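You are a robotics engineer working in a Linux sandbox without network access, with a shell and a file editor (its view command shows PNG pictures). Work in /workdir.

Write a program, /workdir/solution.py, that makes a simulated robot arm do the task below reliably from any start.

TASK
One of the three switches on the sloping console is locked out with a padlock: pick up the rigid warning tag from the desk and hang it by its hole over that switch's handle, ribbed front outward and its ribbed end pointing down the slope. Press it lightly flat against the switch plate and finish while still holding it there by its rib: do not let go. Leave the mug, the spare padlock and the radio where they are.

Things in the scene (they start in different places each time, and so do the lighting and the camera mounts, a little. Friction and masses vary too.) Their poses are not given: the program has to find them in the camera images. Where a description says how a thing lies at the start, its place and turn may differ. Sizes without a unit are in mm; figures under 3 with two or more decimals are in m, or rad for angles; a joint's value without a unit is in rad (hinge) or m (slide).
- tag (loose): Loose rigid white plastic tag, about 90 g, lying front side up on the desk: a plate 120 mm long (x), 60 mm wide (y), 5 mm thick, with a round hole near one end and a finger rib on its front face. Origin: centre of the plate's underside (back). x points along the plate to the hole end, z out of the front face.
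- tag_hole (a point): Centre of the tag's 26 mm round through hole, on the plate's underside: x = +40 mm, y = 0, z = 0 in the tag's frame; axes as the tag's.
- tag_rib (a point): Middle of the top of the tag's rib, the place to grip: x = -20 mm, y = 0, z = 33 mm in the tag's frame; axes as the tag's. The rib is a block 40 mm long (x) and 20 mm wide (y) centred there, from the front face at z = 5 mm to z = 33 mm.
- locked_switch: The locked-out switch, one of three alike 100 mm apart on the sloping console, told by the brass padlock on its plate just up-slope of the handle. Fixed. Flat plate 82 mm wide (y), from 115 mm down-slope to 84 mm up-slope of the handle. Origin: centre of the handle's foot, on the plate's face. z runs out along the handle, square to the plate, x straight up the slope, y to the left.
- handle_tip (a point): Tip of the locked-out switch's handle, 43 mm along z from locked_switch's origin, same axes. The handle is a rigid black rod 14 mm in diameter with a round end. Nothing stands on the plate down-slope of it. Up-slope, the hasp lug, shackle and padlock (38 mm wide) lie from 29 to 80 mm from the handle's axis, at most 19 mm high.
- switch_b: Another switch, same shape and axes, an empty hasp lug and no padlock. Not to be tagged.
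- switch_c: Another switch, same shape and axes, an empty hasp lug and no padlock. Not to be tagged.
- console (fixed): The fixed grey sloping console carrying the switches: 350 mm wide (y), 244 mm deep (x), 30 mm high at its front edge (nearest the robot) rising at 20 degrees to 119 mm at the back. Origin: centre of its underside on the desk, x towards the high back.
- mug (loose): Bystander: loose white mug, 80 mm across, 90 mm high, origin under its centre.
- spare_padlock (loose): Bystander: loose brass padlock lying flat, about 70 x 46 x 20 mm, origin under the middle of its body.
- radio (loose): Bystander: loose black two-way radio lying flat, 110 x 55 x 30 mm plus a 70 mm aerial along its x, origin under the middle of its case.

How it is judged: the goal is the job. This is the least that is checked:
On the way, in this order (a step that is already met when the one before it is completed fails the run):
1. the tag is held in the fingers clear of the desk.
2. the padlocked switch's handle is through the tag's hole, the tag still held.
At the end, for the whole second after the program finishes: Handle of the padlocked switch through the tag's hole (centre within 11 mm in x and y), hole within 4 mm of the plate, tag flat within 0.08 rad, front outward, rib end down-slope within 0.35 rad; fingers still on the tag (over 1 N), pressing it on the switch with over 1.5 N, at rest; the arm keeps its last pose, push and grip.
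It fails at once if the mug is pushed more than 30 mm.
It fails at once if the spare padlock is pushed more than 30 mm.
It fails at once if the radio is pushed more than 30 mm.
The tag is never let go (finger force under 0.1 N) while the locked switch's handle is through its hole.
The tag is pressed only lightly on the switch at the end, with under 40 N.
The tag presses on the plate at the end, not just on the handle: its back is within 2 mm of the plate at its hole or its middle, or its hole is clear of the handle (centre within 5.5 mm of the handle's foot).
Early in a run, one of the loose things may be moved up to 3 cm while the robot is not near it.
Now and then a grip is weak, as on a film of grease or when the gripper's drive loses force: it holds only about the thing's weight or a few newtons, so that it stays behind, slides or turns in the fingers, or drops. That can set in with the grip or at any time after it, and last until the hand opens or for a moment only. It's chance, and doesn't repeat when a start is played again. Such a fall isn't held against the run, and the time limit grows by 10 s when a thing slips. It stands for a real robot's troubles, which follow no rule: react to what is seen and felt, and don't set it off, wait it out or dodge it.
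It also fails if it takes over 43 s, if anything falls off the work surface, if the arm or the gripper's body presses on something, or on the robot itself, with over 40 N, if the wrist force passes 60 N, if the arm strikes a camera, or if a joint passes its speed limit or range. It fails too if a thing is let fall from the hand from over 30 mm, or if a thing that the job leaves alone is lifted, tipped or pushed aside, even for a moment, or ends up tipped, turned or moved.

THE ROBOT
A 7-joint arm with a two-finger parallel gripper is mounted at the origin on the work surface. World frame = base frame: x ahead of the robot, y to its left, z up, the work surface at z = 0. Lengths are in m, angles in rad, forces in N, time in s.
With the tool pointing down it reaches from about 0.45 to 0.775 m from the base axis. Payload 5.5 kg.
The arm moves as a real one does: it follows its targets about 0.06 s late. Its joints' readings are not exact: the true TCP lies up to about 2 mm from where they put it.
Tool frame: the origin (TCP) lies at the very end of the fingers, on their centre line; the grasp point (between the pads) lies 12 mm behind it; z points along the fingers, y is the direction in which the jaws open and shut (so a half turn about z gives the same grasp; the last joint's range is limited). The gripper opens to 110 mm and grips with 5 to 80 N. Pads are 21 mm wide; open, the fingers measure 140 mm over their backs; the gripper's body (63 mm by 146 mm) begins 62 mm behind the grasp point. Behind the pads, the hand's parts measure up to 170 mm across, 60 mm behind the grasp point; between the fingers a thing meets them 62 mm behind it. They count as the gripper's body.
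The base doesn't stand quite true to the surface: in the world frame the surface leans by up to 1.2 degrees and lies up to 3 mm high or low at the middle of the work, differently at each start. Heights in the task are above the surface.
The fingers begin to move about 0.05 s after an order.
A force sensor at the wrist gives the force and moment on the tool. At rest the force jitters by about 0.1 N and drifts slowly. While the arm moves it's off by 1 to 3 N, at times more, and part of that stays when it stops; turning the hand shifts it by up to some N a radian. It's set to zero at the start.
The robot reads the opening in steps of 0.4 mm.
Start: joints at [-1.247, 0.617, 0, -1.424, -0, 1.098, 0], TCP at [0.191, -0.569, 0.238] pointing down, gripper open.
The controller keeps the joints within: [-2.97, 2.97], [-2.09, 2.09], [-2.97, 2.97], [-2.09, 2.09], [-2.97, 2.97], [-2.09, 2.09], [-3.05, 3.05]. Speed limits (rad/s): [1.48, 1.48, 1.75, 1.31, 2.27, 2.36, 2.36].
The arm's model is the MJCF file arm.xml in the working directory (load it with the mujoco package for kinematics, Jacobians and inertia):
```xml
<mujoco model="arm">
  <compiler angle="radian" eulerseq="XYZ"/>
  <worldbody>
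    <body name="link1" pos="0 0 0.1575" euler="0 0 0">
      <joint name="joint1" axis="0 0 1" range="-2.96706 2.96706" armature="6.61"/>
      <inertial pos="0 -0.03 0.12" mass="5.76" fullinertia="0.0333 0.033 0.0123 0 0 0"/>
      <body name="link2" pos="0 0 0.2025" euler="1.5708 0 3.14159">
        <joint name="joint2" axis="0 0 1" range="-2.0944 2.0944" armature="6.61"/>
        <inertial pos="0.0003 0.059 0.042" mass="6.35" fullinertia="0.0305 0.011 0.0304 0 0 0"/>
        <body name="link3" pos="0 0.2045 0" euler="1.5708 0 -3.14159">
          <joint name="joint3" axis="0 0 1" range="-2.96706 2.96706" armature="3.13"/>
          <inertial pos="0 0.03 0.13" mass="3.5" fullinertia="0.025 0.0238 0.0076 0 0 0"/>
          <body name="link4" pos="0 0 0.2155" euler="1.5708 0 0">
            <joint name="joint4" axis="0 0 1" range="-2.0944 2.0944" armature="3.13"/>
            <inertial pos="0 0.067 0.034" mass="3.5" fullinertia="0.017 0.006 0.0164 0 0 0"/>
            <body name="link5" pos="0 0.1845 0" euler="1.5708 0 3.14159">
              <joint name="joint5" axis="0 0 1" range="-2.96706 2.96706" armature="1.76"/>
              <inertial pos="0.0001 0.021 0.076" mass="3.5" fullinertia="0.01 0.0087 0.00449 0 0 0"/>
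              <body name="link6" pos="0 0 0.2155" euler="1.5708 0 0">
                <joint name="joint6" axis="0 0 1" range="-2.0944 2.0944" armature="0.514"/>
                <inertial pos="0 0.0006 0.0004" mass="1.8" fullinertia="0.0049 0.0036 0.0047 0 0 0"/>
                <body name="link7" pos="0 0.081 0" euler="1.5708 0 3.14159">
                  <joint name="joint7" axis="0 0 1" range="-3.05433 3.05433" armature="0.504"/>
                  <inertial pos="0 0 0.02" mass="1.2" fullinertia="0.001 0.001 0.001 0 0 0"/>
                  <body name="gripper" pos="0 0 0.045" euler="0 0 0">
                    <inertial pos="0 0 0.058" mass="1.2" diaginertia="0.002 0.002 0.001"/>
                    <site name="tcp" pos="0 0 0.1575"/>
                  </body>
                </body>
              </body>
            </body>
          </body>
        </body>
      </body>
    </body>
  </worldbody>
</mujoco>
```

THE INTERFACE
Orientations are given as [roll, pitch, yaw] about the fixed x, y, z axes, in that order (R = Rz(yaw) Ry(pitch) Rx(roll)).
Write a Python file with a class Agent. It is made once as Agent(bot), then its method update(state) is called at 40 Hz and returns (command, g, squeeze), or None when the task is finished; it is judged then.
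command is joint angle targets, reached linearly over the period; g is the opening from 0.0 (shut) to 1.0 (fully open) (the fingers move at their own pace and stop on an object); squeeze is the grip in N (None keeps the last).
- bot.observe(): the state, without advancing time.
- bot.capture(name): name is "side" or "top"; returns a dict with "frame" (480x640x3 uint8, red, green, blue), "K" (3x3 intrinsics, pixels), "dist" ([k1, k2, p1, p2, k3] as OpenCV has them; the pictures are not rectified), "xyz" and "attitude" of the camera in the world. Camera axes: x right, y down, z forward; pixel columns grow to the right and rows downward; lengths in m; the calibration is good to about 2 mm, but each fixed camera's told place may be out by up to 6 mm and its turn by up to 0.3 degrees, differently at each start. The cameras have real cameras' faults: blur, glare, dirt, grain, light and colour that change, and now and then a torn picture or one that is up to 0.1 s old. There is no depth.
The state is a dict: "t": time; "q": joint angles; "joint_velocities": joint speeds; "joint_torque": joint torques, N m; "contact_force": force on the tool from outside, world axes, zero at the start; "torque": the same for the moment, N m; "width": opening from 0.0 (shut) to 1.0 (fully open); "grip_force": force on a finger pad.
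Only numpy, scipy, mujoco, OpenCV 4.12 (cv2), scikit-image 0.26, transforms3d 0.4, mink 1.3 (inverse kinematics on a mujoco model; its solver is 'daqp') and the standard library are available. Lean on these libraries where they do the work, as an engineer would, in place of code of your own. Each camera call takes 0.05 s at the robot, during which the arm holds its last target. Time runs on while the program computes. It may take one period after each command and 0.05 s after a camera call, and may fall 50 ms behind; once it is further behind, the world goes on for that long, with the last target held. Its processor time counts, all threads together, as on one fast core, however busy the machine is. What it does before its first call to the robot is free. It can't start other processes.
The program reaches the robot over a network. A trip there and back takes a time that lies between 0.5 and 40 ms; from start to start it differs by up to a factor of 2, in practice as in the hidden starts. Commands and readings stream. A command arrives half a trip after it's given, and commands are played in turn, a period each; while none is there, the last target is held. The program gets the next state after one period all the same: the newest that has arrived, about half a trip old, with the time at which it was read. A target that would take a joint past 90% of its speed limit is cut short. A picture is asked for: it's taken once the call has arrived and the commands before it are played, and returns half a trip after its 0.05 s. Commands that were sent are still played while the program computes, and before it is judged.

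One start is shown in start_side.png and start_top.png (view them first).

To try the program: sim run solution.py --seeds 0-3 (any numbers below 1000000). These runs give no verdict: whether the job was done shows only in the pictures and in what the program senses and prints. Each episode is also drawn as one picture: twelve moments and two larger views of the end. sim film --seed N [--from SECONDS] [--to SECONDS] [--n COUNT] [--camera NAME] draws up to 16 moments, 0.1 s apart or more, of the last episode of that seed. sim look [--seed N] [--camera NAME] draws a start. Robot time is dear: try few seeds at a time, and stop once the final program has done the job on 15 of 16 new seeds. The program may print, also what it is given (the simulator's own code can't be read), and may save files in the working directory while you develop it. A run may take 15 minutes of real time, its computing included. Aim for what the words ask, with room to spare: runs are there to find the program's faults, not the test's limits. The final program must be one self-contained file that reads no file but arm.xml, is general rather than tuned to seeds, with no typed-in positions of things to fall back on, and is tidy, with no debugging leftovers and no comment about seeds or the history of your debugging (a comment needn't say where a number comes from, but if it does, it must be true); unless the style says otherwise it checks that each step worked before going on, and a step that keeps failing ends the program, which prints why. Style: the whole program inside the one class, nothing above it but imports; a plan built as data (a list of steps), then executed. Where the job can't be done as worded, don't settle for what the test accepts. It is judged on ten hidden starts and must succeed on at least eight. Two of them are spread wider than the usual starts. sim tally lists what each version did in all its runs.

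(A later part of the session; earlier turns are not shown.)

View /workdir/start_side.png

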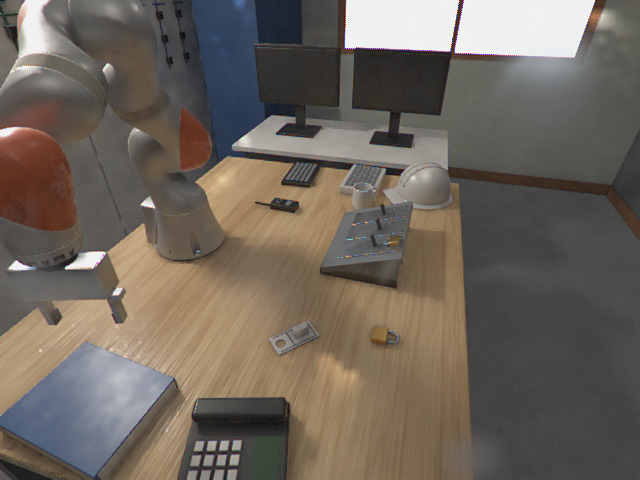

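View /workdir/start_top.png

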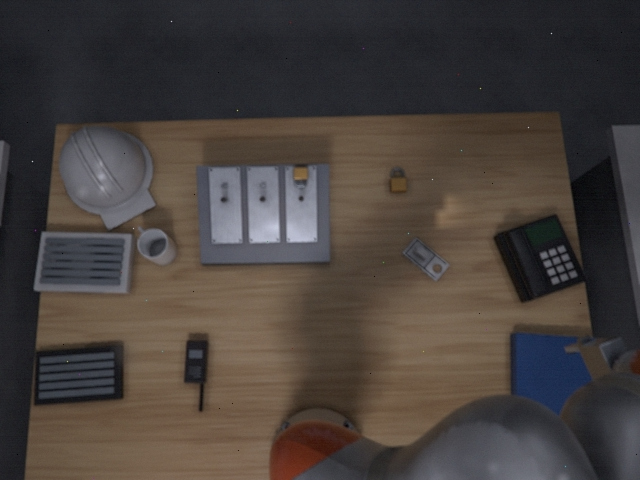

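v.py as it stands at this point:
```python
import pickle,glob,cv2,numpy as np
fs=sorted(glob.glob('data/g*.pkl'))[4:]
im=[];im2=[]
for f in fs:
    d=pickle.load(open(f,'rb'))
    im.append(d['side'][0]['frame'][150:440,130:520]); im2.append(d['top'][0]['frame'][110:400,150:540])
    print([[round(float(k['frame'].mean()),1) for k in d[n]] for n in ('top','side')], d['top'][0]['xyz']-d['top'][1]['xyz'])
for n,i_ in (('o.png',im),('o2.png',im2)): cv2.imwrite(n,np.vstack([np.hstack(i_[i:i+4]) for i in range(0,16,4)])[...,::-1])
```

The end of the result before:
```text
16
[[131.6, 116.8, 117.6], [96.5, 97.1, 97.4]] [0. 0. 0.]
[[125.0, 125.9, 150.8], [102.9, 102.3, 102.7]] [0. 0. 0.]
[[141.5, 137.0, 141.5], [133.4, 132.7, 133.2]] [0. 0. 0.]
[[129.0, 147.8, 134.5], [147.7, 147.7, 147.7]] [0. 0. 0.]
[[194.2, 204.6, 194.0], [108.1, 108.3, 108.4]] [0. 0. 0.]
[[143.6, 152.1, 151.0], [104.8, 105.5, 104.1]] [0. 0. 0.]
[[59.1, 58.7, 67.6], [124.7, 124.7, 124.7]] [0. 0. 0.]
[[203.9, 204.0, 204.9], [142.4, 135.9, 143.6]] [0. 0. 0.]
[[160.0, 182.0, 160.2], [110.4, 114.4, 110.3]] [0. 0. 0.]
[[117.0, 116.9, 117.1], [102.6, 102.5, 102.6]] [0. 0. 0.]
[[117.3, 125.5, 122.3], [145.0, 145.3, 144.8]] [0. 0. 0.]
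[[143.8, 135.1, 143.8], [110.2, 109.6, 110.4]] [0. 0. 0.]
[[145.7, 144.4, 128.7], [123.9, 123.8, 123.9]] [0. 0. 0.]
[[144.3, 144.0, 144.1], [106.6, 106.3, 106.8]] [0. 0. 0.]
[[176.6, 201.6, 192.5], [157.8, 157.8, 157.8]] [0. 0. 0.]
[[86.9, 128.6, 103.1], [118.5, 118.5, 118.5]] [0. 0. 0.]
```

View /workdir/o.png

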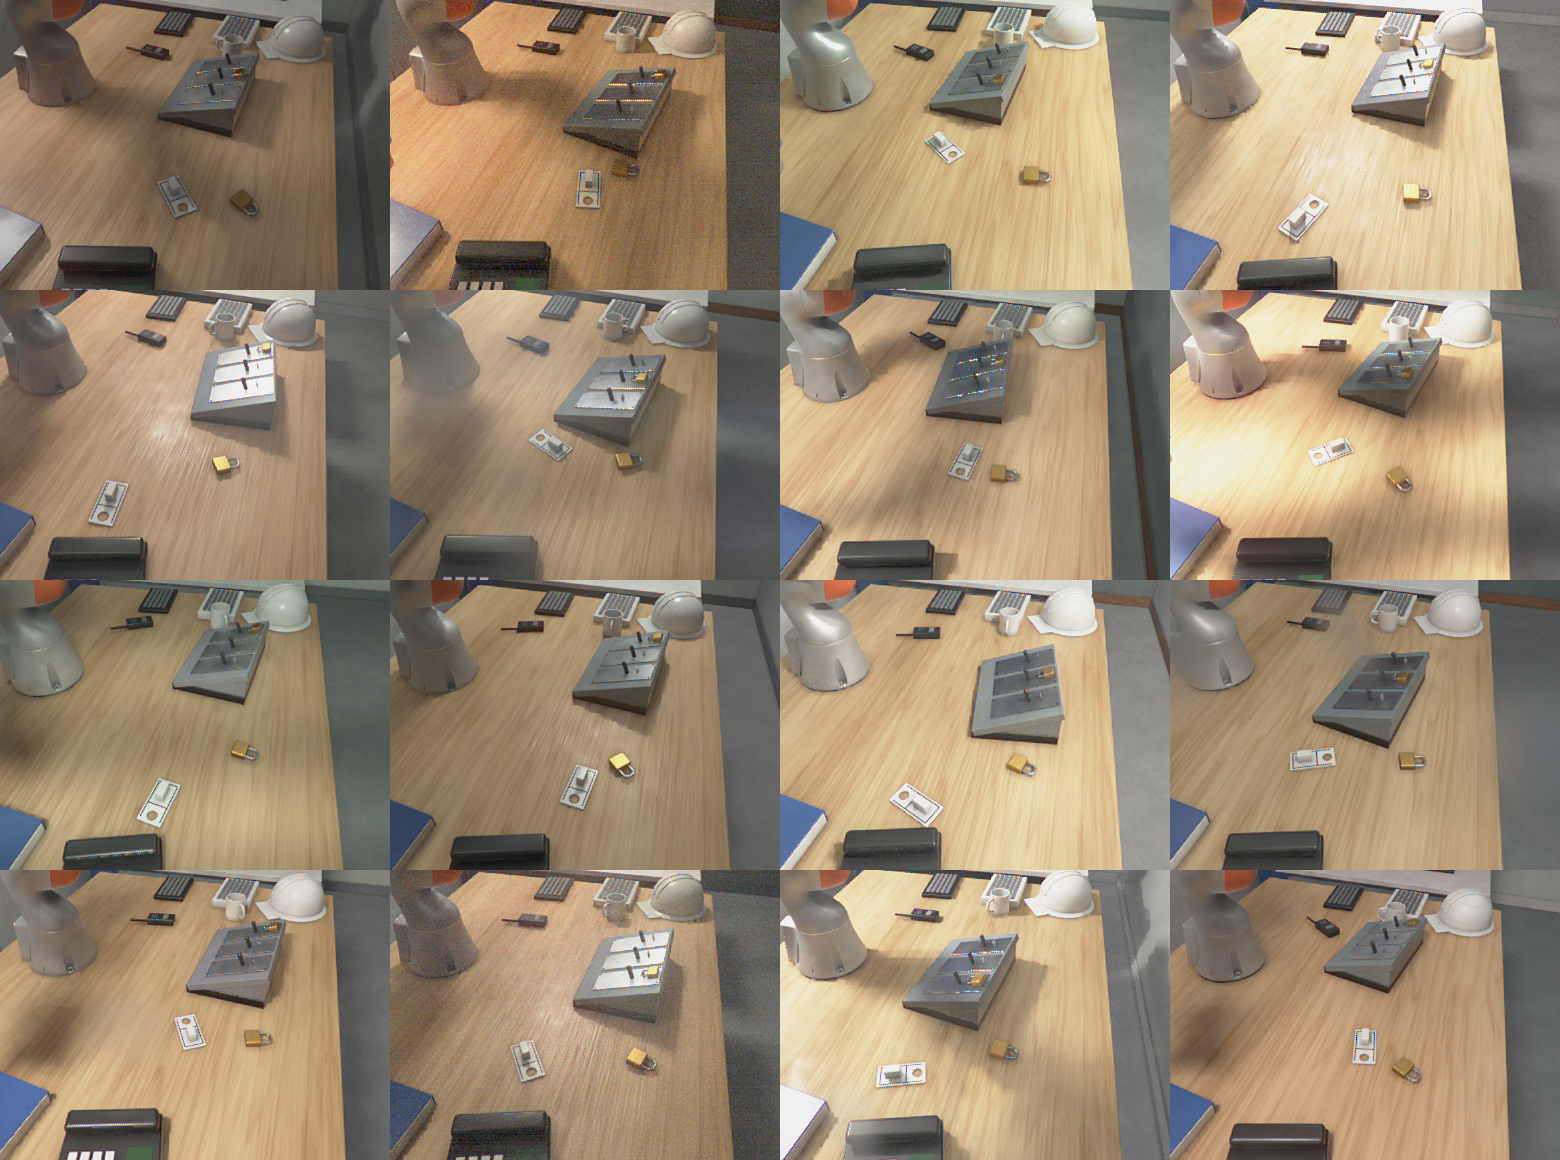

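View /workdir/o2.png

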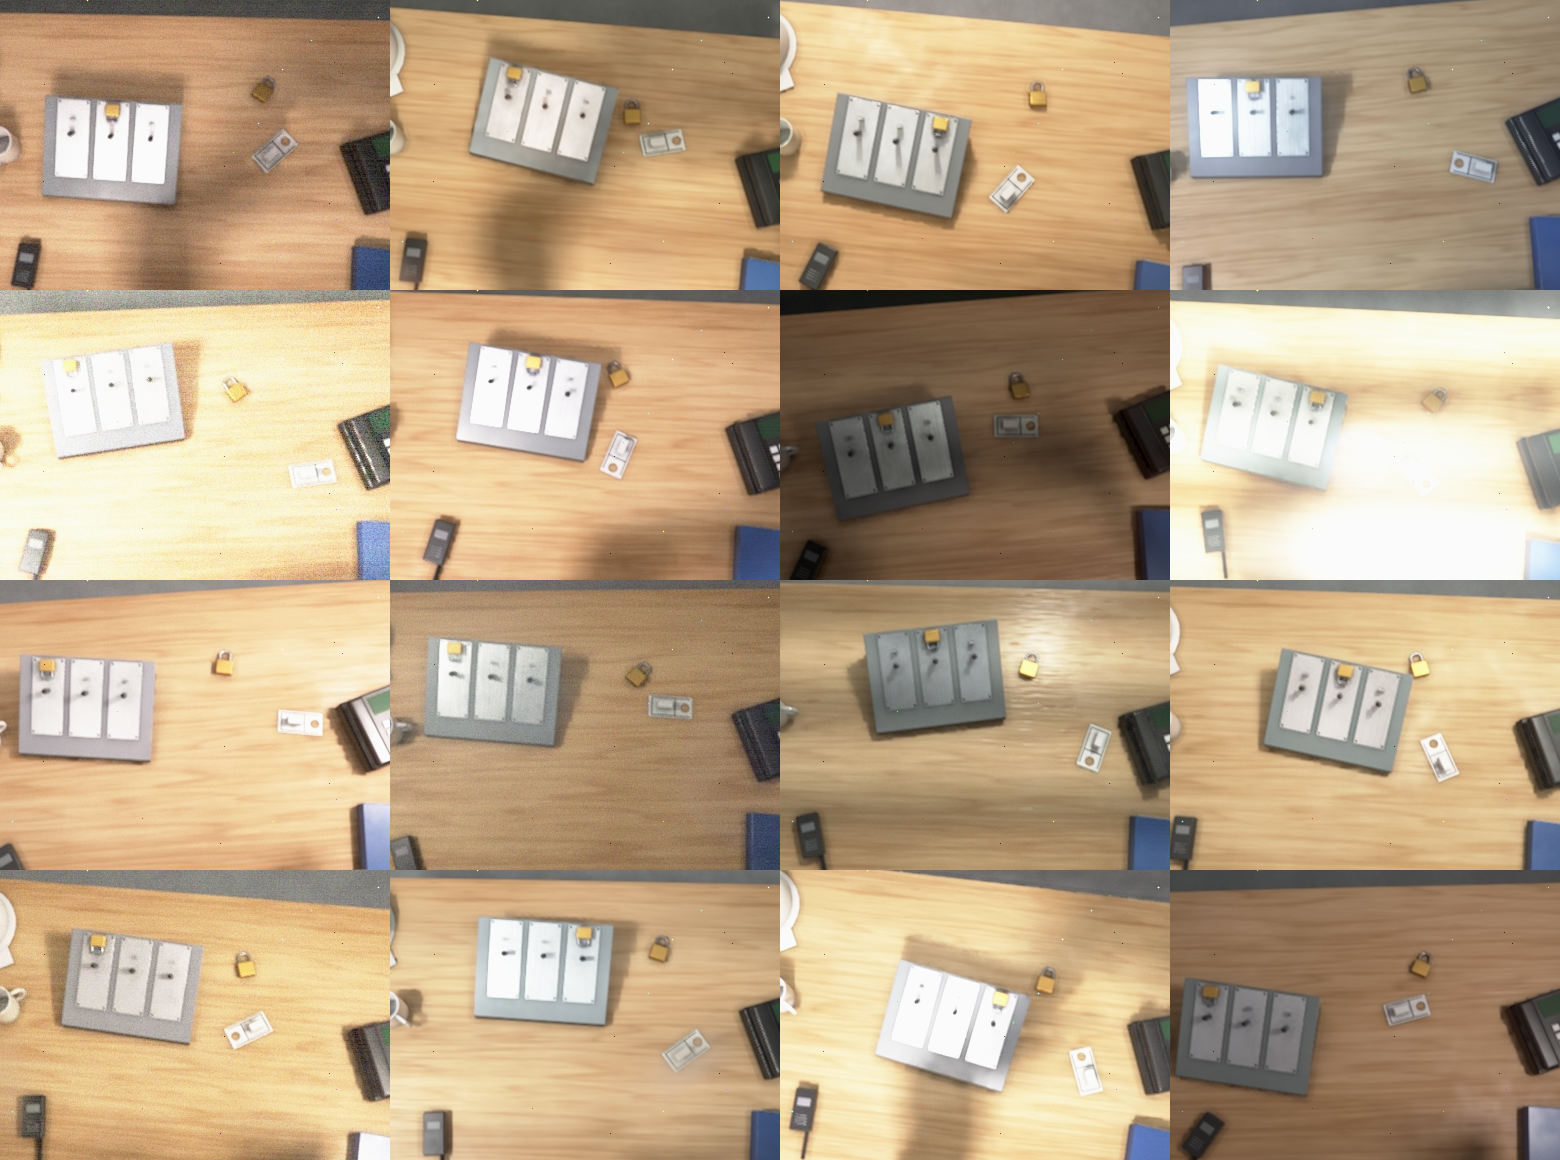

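```bash
cd /workdir; cat > vis.py <<'E'
import cv2, numpy as np
from scipy.spatial.transform import Rotation
cv2.setNumThreads(1)
class V:
    SLOPE=np.radians(20)
    BLUR={'top':1.0,'side':0.6}
    G=dict(hx=0.040,pt=0.002,lw=0.002,ly=0.025,lx0=-0.055,lx1=0.052,lm=0.012,base=0.02,w=0.175,d=0.122,lk0=0.050,lk1=0.080)
    @staticmethod
    def pose(xyz=(0,0,0),rotvec=(0,0,0)):
        T=np.eye(4); T[:3,:3]=cv2.Rodrigues(np.array(rotvec,float))[0]; T[:3,3]=xyz; return T
    @classmethod
    def moved(c,T,d): return T@c.pose(d[:3],d[3:])
    @staticmethod
    def between(A,B):
        R=A[:3,:3].T
        return np.r_[R@(B[:3,3]-A[:3,3]),Rotation.from_matrix(R@B[:3,:3]).as_rotvec()]
    @staticmethod
    def apply(T,p): return np.asarray(p,float)@T[:3,:3].T+T[:3,3]
    @staticmethod
    def rect(x0,x1,y0,y1,z): return np.array([[x0,y0,z],[x1,y0,z],[x1,y1,z],[x0,y1,z]])
    @staticmethod
    def prism(name,lo,hi):
        n=len(lo)
        return [(f'{name} side {i}',[np.array([lo[i],lo[(i+1)%n],hi[(i+1)%n],hi[i]])]) for i in range(n)]+[(name,[hi])]
    @classmethod
    def box(c,name,x0,x1,y0,y1,z0,z1,T=np.eye(4)):
        return c.prism(name,c.apply(T,c.rect(x0,x1,y0,y1,z0)),c.apply(T,c.rect(x0,x1,y0,y1,z1)))
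    @staticmethod
    def circle(x,r,z,n=14):
        a=np.arange(n)*2*np.pi/n; r=r*1.017
        return np.c_[x+r*np.cos(a),r*np.sin(a),np.full(n,z)]
    def tag_faces(s):
        g=s.G;w=g['lw']/2;y=g['ly']
        f=s.box('plate',-.06,.06,-.03,.03,0,.005)
        f=[('edge' if 'side' in n else n,c) for n,c in f]
        f+=[('ink',[s.rect(*r,.005)]) for r in ((g['lx0'],g['lx1'],y-w,y+w),(g['lx0'],g['lx1'],-y-w,-y+w),(g['lx0']-w,g['lx0']+w,-y,y),(g['lm']-w,g['lm']+w,-y,y))]
        f+=[('bore',[s.circle(.04,.013,.005)]),('behind',[s.circle(.04,.013,.005),s.circle(.04,.013,0)])]
        return f+s.box('rib',-.04,0,-.01,.01,.005,.033)
    def switch_frame(s,i):
        g=s.G
        return s.pose((g['hx'],.1*(1-i),.03+(g['hx']+.122)*np.tan(s.SLOPE)),(0,-s.SLOPE,0))@s.pose((0,0,g['pt']))
    def console_faces(s,locked=None):
        g=s.G
        r=lambda z:s.rect(-g['d'],g['d'],-g['w'],g['w'],z)
        top=r(0); top[:,2]=.03+(top[:,0]+.122)*np.tan(s.SLOPE)
        f=s.prism('plinth',r(0),r(g['base']))[:-1]+s.prism('case',r(g['base']),top)
        for i in range(3):
            f.append((f'plate {i}',[s.apply(s.switch_frame(i),s.rect(-.115,.084,-.041,.041,0))]))
        for i in range(3):
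            T=s.switch_frame(i)
            if i==locked: f+=s.box('padlock',g['lk0'],g['lk1'],-.019,.019,.002,.017,T)
            f.append((f'handle {i}',s.apply(T,np.vstack([s.circle(0,.007,0,8),s.circle(0,.007,.036,8),s.circle(0,.004,.042,8)]))))
        return f
    def view(s,name,shots):
        c=shots[0]; K=np.array(c['K'],float)
        im=np.mean([k['frame'] for k in shots],0,dtype=np.float32)
        im=cv2.undistort(im,K,np.array(c['dist'],float))
        T=np.eye(4);T[:3,:3]=Rotation.from_euler('xyz',c['attitude']).as_matrix();T[:3,3]=c['xyz']
        return dict(name=name,image=im,pose=T,P=K@np.linalg.inv(T)[:3])
    @staticmethod
    def project(P,p):
        h=p@P[:,:3].T+P[:,3]; return h[...,:2]/h[...,2:]
    def coverage(s,faces,P,shape):
        out=[]
        for name,cs in faces:
            if isinstance(cs,np.ndarray):
                u=s.project(P,cs); us=[u[cv2.convexHull(u.astype(np.float32),clockwise=True,returnPoints=False)[:,0]]]
            else: us=[s.project(P,c) for c in cs]
            a=np.vstack(us); e=np.vstack([np.concatenate([u[1:],u[:1]])-u for u in us])
            if (a[:,0]*e[:,1]-a[:,1]*e[:,0]).sum()>-0.2: continue
            x0,y0=np.maximum(np.floor(a.min(0)).astype(int),0); x1,y1=np.minimum(np.ceil(a.max(0)).astype(int)+1,shape[::-1])
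            if x1<=x0 or y1<=y0: continue
            e=e/(np.hypot(e[:,0],e[:,1])[:,None]+1e-9)
            dx=(e[:,1:]*(np.arange(x0,x1)-a[:,:1])+.5).astype(np.float32); dy=(-e[:,:1]*(np.arange(y0,y1)-a[:,1:])).astype(np.float32)
            d=dx[:,None,:]+dy[:,:,None]
            al=d.min(0).clip(0,1) if len(a)>4 else (lambda c:(c[0]+c[2]-1).clip(0)*(c[1]+c[3]-1).clip(0))(d.clip(0,1))
            out.append((name,np.s_[y0:y1,x0:x1],al[...,None]))
        return out
    @staticmethod
    def paint(cover,palette,shape):
        im=np.empty(shape+palette['behind'].shape,np.float32); im[:]=palette['behind']
        for n,w,a in cover:
            if n in palette: im[w]+=a*(palette[n]-im[w])
        return im
    @staticmethod
    def blur(im,sig): return cv2.GaussianBlur(im,(0,0),sig,borderType=cv2.BORDER_REPLICATE).reshape(im.shape)
    def fit(s,view,faces,T0,spread,scales=(2.0,1.2,0.8,0.8),debug=None):
        pts=np.vstack([np.vstack(c) for _,c in faces]); u=s.project(view['P']@T0,pts)
        lo=np.maximum(u.min(0).astype(int)-12,0); hi=np.minimum(u.max(0).astype(int)+13,(640,480))
        if (hi-lo).min()<26: return None
        crop=view['image'][lo[1]:hi[1],lo[0]:hi[0]]; shape=crop.shape[:2]
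        P=np.array([[1,0,-lo[0]],[0,1,-lo[1]],[0,0,1]])@view['P']
        spread=np.array(spread,float); free=np.flatnonzero(spread); d=np.zeros(6)
        step=np.r_[[.0005]*3,[.0005/np.abs(pts).max()]*3]
        for sc in scales:
            def band(im,own=0):
                im=s.blur(im,np.hypot(sc,own)); return im-s.blur(im,2+sc)
            own=s.BLUR[view['name']]
            cover=s.coverage(faces,P@s.moved(T0,d),shape)
            names=['behind']+sorted({n for n,_,_ in cover}-{'behind'})
            layers=s.paint(cover,dict(zip(names,np.eye(len(names),dtype=np.float32))),shape)
            near=cv2.dilate((layers[...,0]<.5).astype(np.uint8),np.ones((7,7),np.uint8))>0
            A=band(np.ascontiguousarray(layers[...,1:]),own)[near]; y=band(crop)[near]
            w=np.ones((len(y),1),np.float32)
            for _ in range(2):
                col=np.linalg.solve(A.T@(w*A)+.02*np.eye(A.shape[1]),A.T@(w*y)).astype(np.float32)
                r=y-A@col; e=(r*r).sum(1,keepdims=True); w=1/(1+e/(6*np.median(e)+1))
            pal=dict(zip(names,np.vstack([np.zeros((1,3),np.float32),col])))
            base=layers[...,1:]@col
            J=np.stack([band(s.paint(s.coverage(faces,P@s.moved(T0,d+step[i]*np.eye(6)[i]),shape),pal,shape)-base,own)[near]/step[i] for i in free],-1)
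            J=J-(A@np.linalg.solve(A.T@(w*A)+.02*np.eye(A.shape[1]),A.T@(w*J.reshape(len(A),-1)))).reshape(J.shape)
            Jw=(J*w[...,None]).reshape(-1,len(free)); var=30*((w*e).sum()/w.sum()/3+.3)
            H=Jw.T@J.reshape(-1,len(free))/var+np.diag(spread[free]**-2.)
            d[free]+=1.2*np.linalg.solve(H,Jw.T@r.ravel()/var-d[free]/spread[free]**2)
        cov=np.zeros((6,6)); cov[np.ix_(free,free)]=np.linalg.inv(H)
        score=1-np.sqrt(e).sum()/(np.linalg.norm(y,axis=1).sum()+.3*len(y))-.3*len(y)/(np.linalg.norm(y,axis=1).sum()+.3*len(y))
        if debug is not None:
            R=np.zeros_like(crop);R[near]=r
            debug.append(np.hstack([crop,128+2*band(crop),128+2*band(base,own),128+2*R]))
        return dict(camera=view['name'],pose=s.moved(T0,d),cov=cov,score=float(score),colours=pal,err=float((w*e).sum()/w.sum()))
    def search(s,view,faces,plane,half,cell,yaws,count):
        n=(2*np.array(half)/cell).astype(int)
        G=np.array([[0,cell,-half[0]],[cell,0,-half[1]],[0,0,0],[0,0,1]])
        H=(view['P']@plane)@G
        im=s.blur(view['image'],.8)
        grey=(im[...,2]-im[...,0])/(im[...,2]+im[...,0]+20)
        flat=cv2.warpPerspective(grey,H,(n[1],n[0]),flags=cv2.INTER_LINEAR|cv2.WARP_INVERSE_MAP,borderMode=cv2.BORDER_REPLICATE)
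        Pn=np.linalg.inv(H)@view['P']@plane
        pts=np.vstack([np.vstack(c) for _,c in faces]); c0=s.project(Pn,np.zeros(3))
        r=int(np.abs([s.project(Pn@s.pose(rotvec=(0,0,a)),pts)-c0 for a in yaws]).max()+4)
        Pn=np.array([[1,0,r-c0[0]],[0,1,r-c0[1]],[0,0,1]])@Pn
        pal={k:np.float32([k!='behind']) for k in ['behind']+[f[0] for f in faces]}
        maps=[]
        for a in yaws:
            t=s.blur(s.paint(s.coverage(faces,Pn@s.pose(rotvec=(0,0,a)),(2*r+1,)*2),pal,(2*r+1,)*2),1.)
            maps.append(cv2.matchTemplate(flat,t,cv2.TM_CCOEFF_NORMED))
        maps=np.array(maps); best=maps.max(0); out=[]
        for _ in range(count):
            i,j=np.unravel_index(best.argmax(),best.shape)
            out.append((best[i,j],plane@s.pose((G@[j+r,i+r,1])[:3],(0,0,yaws[maps[:,i,j].argmax()]))))
            cv2.circle(best,(int(j),int(i)),r//2,-1,-1)
        return out
E
cat > t1.py <<'E'
import os;os.environ['OPENBLAS_NUM_THREADS']='1'
import pickle,glob,time
from vis import *
np.set_printoptions(precision=3,suppress=True,linewidth=200)
v=V(); tf=v.tag_faces(); cf=v.console_faces(); res=[];D=[];D2=[]
f2=lambda T:np.r_[T[:3,3],np.arctan2(T[1,0],T[0,0])]
for k,f in enumerate(sorted(glob.glob('data/g*.pkl'))):
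    d=pickle.load(open(f,'rb')); row={}
    for n in ('top','side'):
        w=v.view(n,d[n]); t=time.time()
        c=v.search(w,tf,v.pose((.55,0,0)),(.35,.75),.004,np.arange(24)*np.pi/12,3); t1=time.time()
        fs=[v.fit(w,tf,T,(.02,.02,0,0,0,.3)) for _,T in c]; t2=time.time()
        print(k,n,'tag',[(round(float(a),2),round(b['score'],2) if b else None) for (a,_),b in zip(c,fs)],f2(c[0][1]),f2(fs[0]['pose']),round(t1-t,2),round(t2-t1,2))
        t=time.time();c2=v.search(w,cf,v.pose((.65,0,0)),(.5,.65),.008,np.arange(-8,9)*.08,2); t1=time.time()
        g=v.fit(w,cf,c2[0][1],(.03,.03,0,0,0,.2),(4,3,2,1.2,.8,.8));t2=time.time()
        print('       con',np.array([a for a,_ in c2]),round(g['score'],2),f2(c2[0][1]),f2(g['pose']),round(t1-t,2),round(t2-t1,2))
        row[n]=(fs[0],g)
    res.append(row)
pickle.dump(res,open('res.pkl','wb'))
E
python3 t1.py
```

```text
0 top tag [(0.98, 0.57), (0.64, 0.24), (0.6, 0.06)] [ 0.568 -0.386  0.     0.785] [ 0.568 -0.384  0.     0.819] 0.13 0.15
       con [0.884 0.47 ] 0.43 [0.598 0.078 0.    0.   ] [0.594 0.071 0.    0.032] 0.13 0.2
0 side tag [(0.95, 0.51), (0.64, 0.15), (0.54, 0.1)] [ 0.572 -0.386  0.     0.785] [ 0.572 -0.384  0.     0.842] 0.09 0.11
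       con [0.557 0.081] 0.26 [0.598 0.078 0.    0.   ] [0.596 0.068 0.    0.036] 0.11 0.1
1 top tag [(0.97, 0.51), (0.68, 0.15), (0.63, 0.02)] [ 0.548 -0.258  0.    -0.524] [ 0.548 -0.258  0.    -0.616] 0.08 0.11
       con [0.961 0.451] 0.38 [ 0.574  0.086  0.    -0.16 ] [ 0.576  0.084  0.    -0.167] 0.08 0.13
1 side tag [(0.96, 0.53), (0.62, 0.16), (0.56, 0.01)] [ 0.548 -0.262  0.    -0.524] [ 0.548 -0.261  0.    -0.604] 0.1 0.13
       con [0.56  0.231] 0.27 [ 0.59   0.102  0.    -0.08 ] [ 0.574  0.084  0.    -0.146] 0.13 0.14
2 top tag [(0.92, 0.52), (0.68, 0.08), (0.64, 0.2)] [ 0.44  -0.454  0.     0.262] [ 0.442 -0.454  0.     0.222] 0.08 0.11
       con [0.964 0.48 ] 0.55 [0.638 0.054 0.    0.16 ] [0.642 0.051 0.    0.178] 0.1 0.19
2 side tag [(0.65, 0.04), (0.6, 0.26), (0.59, 0.03)] [ 0.432 -0.218  0.    -1.309] [ 0.429 -0.216  0.    -1.377] 0.09 0.1
       con [0.515 0.086] 0.48 [0.646 0.038 0.    0.16 ] [0.65  0.032 0.    0.171] 0.11 0.11
3 top tag [(0.96, 0.56), (0.84, 0.2), (0.62, 0.08)] [ 0.596 -0.254  0.    -1.833] [ 0.598 -0.252  0.    -1.811] 0.08 0.14
       con [0.9  0.52] 0.47 [ 0.534  0.07   0.    -0.16 ] [ 0.536  0.063  0.    -0.198] 0.1 0.2
3 side tag [(0.95, 0.62), (0.62, 0.37), (0.6, 0.03)] [ 0.592 -0.254  0.    -1.833] [ 0.593 -0.254  0.    -1.81 ] 0.08 0.12
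       con [0.222 0.014] 0.02 [0.606 0.102 0.    0.   ] [ 0.607  0.106  0.    -0.017] 0.1 0.12
4 top tag [(0.98, 0.5), (0.76, 0.03), (0.66, 0.14)] [ 0.552 -0.334  0.    -0.785] [ 0.551 -0.332  0.    -0.835] 0.07 0.14
       con [0.939 0.444] 0.57 [0.526 0.11  0.    0.   ] [ 0.524  0.109  0.    -0.047] 0.11 0.17
4 side tag [(0.96, 0.56), (0.58, 0.2), (0.55, 0.05)] [ 0.552 -0.326  0.    -0.785] [ 0.555 -0.326  0.    -0.839] 0.08 0.1
       con [0.316 0.187] 0.01 [ 0.598  0.182  0.    -0.08 ] [ 0.609  0.202  0.    -0.165] 0.12 0.13
5 top tag [(0.93, 0.59), (0.69, 0.19), (0.62, 0.15)] [ 0.592 -0.31   0.    -1.309] [ 0.591 -0.306  0.    -1.327] 0.08 0.11
       con [0.939 0.48 ] 0.58 [ 0.606  0.03   0.    -0.16 ] [ 0.603  0.031  0.    -0.175] 0.11 0.2
5 side tag [(0.81, 0.5), (0.54, 0.21), (0.53, 0.12)] [ 0.596 -0.306  0.    -1.309] [ 0.594 -0.306  0.    -1.333] 0.09 0.12
       con [0.564 0.184] 0.24 [ 0.59  0.03  0.   -0.16] [ 0.603  0.034  0.    -0.162] 0.12 0.14
6 top tag [(0.95, 0.49), (0.67, 0.12), (0.57, 0.01)] [ 0.456 -0.19   0.    -0.785] [ 0.455 -0.191  0.    -0.644] 0.09 0.12
       con [0.903 0.48 ] 0.45 [ 0.494  0.134  0.    -0.08 ] [ 0.494  0.124  0.    -0.11 ] 0.12 0.22
6 side tag [(0.95, 0.49), (0.61, 0.21), (0.52, 0.27)] [ 0.452 -0.194  0.    -0.524] [ 0.453 -0.192  0.    -0.627] 0.08 0.1
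       con [ 0.197 -0.099] 0.0 [0.598 0.11  0.    0.64 ] [0.575 0.119 0.    0.566] 0.1 0.14
7 top tag [(0.96, 0.59), (0.69, 0.2), (0.63, 0.1)] [ 0.448 -0.398  0.     1.309] [ 0.446 -0.396  0.     1.208] 0.08 0.11
       con [0.891 0.527] 0.52 [ 0.59   0.174  0.    -0.08 ] [ 0.593  0.175  0.    -0.088] 0.11 0.17
7 side tag [(0.82, 0.48), (0.56, 0.06), (0.52, 0.06)] [ 0.452 -0.402  0.     1.309] [ 0.452 -0.405  0.     1.248] 0.08 0.14
       con [0.442 0.127] 0.37 [ 0.598  0.19   0.    -0.08 ] [ 0.591  0.179  0.    -0.083] 0.11 0.13
8 top tag [(0.87, 0.59), (0.65, 0.1), (0.62, 0.07)] [ 0.44  -0.422  0.    -1.571] [ 0.441 -0.422  0.    -1.471] 0.1 0.1
       con [0.69  0.315] 0.52 [0.654 0.118 0.    0.16 ] [0.648 0.109 0.    0.111] 0.12 0.18
8 side tag [(0.79, 0.14), (0.6, 0.03), (0.55, 0.32)] [ 0.428 -0.414  0.     1.571] [ 0.429 -0.415  0.     1.669] 0.07 0.1
       con [0.553 0.249] 0.47 [0.63  0.102 0.    0.16 ] [0.637 0.105 0.    0.111] 0.11 0.11
9 top tag [(0.91, 0.6), (0.69, 0.12), (0.67, 0.09)] [ 0.48  -0.21   0.     2.618] [ 0.483 -0.209  0.     2.745] 0.08 0.11
       con [0.896 0.475] 0.53 [ 0.606  0.046  0.    -0.16 ] [ 0.603  0.042  0.    -0.143] 0.11 0.19
9 side tag [(0.87, 0.56), (0.58, 0.3), (0.54, 0.29)] [ 0.48  -0.202  0.     2.618] [ 0.48 -0.2   0.    2.73] 0.08 0.11
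       con [0.567 0.143] 0.32 [ 0.59   0.054  0.    -0.16 ] [ 0.601  0.053  0.    -0.147] 0.11 0.13
10 top tag [(0.95, 0.53), (0.71, 0.26), (0.7, 0.03)] [ 0.56  -0.238  0.    -1.571] [ 0.56  -0.239  0.    -1.654] 0.08 0.11
       con [0.924 0.467] 0.59 [0.478 0.102 0.    0.16 ] [0.483 0.097 0.    0.112] 0.11 0.18
10 side tag [(0.89, 0.48), (0.6, 0.03), (0.58, 0.22)] [ 0.556 -0.242  0.    -1.571] [ 0.559 -0.243  0.    -1.662] 0.08 0.1
       con [0.266 0.065] 0.0 [0.59  0.062 0.    0.64 ] [0.594 0.062 0.    0.561] 0.11 0.15
11 top tag [(0.77, 0.43), (0.6, 0.02), (0.58, 0.08)] [ 0.456 -0.234  0.    -2.356] [ 0.458 -0.234  0.    -2.394] 0.09 0.13
       con [0.574 0.341] 0.43 [ 0.534  0.166  0.    -0.16 ] [ 0.543  0.161  0.    -0.19 ] 0.12 0.23
11 side tag [(0.9, 0.57), (0.52, 0.15), (0.52, 0.13)] [ 0.464 -0.234  0.    -2.356] [ 0.465 -0.234  0.    -2.396] 0.1 0.11
       con [0.434 0.155] 0.08 [ 0.582  0.206  0.    -0.08 ] [ 0.567  0.167  0.    -0.107] 0.11 0.11
12 top tag [(0.9, 0.52), (0.68, 0.21), (0.6, 0.07)] [ 0.532 -0.402  0.    -1.833] [ 0.532 -0.403  0.    -1.717] 0.08 0.11
       con [0.865 0.544] 0.51 [ 0.59   0.182  0.    -0.08 ] [ 0.592  0.176  0.    -0.124] 0.11 0.19
12 side tag [(0.88, 0.64), (0.61, 0.2), (0.59, 0.02)] [ 0.524 -0.398  0.    -1.833] [ 0.525 -0.399  0.    -1.73 ] 0.09 0.12
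       con [0.547 0.284] 0.38 [ 0.582  0.182  0.    -0.08 ] [ 0.584  0.179  0.    -0.118] 0.11 0.11
13 top tag [(0.97, 0.59), (0.7, 0.25), (0.65, 0.07)] [ 0.596 -0.338  0.    -1.571] [ 0.596 -0.338  0.    -1.654] 0.08 0.11
       con [0.955 0.544] 0.56 [ 0.622  0.158  0.    -0.08 ] [ 0.625  0.151  0.    -0.097] 0.11 0.19
13 side tag [(0.87, 0.57), (0.62, 0.25), (0.55, 0.08)] [ 0.588 -0.342  0.    -1.571] [ 0.588 -0.341  0.    -1.658] 0.08 0.12
       con [0.539 0.287] 0.3 [ 0.606  0.174  0.    -0.16 ] [ 0.615  0.15   0.    -0.098] 0.11 0.11
14 top tag [(0.96, 0.62), (0.68, 0.22), (0.65, 0.08)] [ 0.48  -0.434  0.     2.88 ] [ 0.48  -0.433  0.     2.785] 0.09 0.12
       con [0.93  0.509] 0.29 [0.646 0.006 0.    0.16 ] [0.645 0.002 0.    0.151] 0.11 0.18
14 side tag [(0.63, 0.21), (0.58, 0.53), (0.54, 0.11)] [ 0.556  0.442  0.    -1.571] [ 0.558  0.447  0.    -1.565] 0.09 0.11
       con [ 0.596 -1.   ] 0.36 [ 0.646 -0.002  0.     0.16 ] [ 0.645 -0.006  0.     0.151] 0.11 0.13
15 top tag [(0.93, 0.57), (0.64, 0.06), (0.63, 0.2)] [ 0.46  -0.29   0.     0.524] [ 0.46  -0.288  0.     0.394] 0.09 0.12
       con [0.907 0.536] 0.43 [ 0.558 -0.01   0.    -0.16 ] [ 0.56  -0.007  0.    -0.185] 0.1 0.17
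15 side tag [(0.91, 0.5), (0.59, 0.06), (0.53, 0.03)] [ 0.464 -0.302  0.     0.524] [ 0.464 -0.299  0.     0.436] 0.09 0.12
       con [0.567 0.123] 0.22 [ 0.59   0.006  0.    -0.16 ] [ 0.57  -0.012  0.    -0.146] 0.1 0.14
16 top tag [(0.98, 0.57), (0.79, 0.05), (0.69, 0.21)] [ 0.544 -0.242  0.     2.094] [ 0.546 -0.243  0.     2.101] 0.08 0.11
       con [0.948 0.521] 0.5 [ 0.622  0.094  0.    -0.08 ] [ 0.62   0.086  0.    -0.06 ] 0.1 0.18
16 side tag [(0.95, 0.47), (0.62, 0.01), (0.61, 0.11)] [ 0.548 -0.238  0.     2.094] [ 0.547 -0.238  0.     2.109] 0.08 0.12
       con [0.499 0.193] 0.37 [ 0.614  0.094  0.    -0.08 ] [ 0.62   0.09   0.    -0.052] 0.12 0.13
17 top tag [(0.91, 0.49), (0.65, 0.12), (0.64, 0.1)] [ 0.448 -0.35   0.    -1.047] [ 0.448 -0.349  0.    -0.944] 0.09 0.13
       con [0.955 0.483] 0.58 [ 0.638  0.038  0.    -0.08 ] [ 0.64   0.036  0.    -0.059] 0.11 0.18
17 side tag [(0.88, 0.54), (0.63, 0.21), (0.58, 0.37)] [ 0.456 -0.366  0.    -1.047] [ 0.456 -0.363  0.    -0.942] 0.09 0.09
       con [0.539 0.147] 0.45 [ 0.638  0.038  0.    -0.08 ] [ 0.642  0.031  0.    -0.047] 0.11 0.12
18 top tag [(0.84, 0.54), (0.71, 0.12), (0.62, 0.23)] [ 0.428 -0.394  0.     0.262] [ 0.427 -0.396  0.     0.334] 0.1 0.13
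       con [0.764 0.489] 0.4 [ 0.478 -0.018  0.    -0.16 ] [ 0.488 -0.021  0.    -0.172] 0.11 0.19
18 side tag [(0.82, 0.48), (0.58, 0.07), (0.53, 0.2)] [ 0.424 -0.398  0.     0.524] [ 0.425 -0.394  0.     0.361] 0.07 0.09
       con [0.324 0.136] 0.01 [ 0.582  0.07   0.    -0.64 ] [ 0.572  0.059  0.    -0.515] 0.12 0.12
19 top tag [(0.98, 0.6), (0.68, 0.21), (0.65, 0.16)] [ 0.576 -0.226  0.    -1.309] [ 0.575 -0.226  0.    -1.327] 0.08 0.11
       con [0.862 0.461] 0.48 [ 0.486  0.214  0.    -0.16 ] [ 0.493  0.203  0.    -0.174] 0.1 0.19
19 side tag [(0.89, 0.47), (0.6, 0.15), (0.53, 0.13)] [ 0.576 -0.238  0.    -1.309] [ 0.574 -0.237  0.    -1.329] 0.07 0.1
       con [ 0.18  -0.045] 0.0 [0.59  0.102 0.    0.64 ] [0.599 0.095 0.    0.625] 0.11 0.11
```

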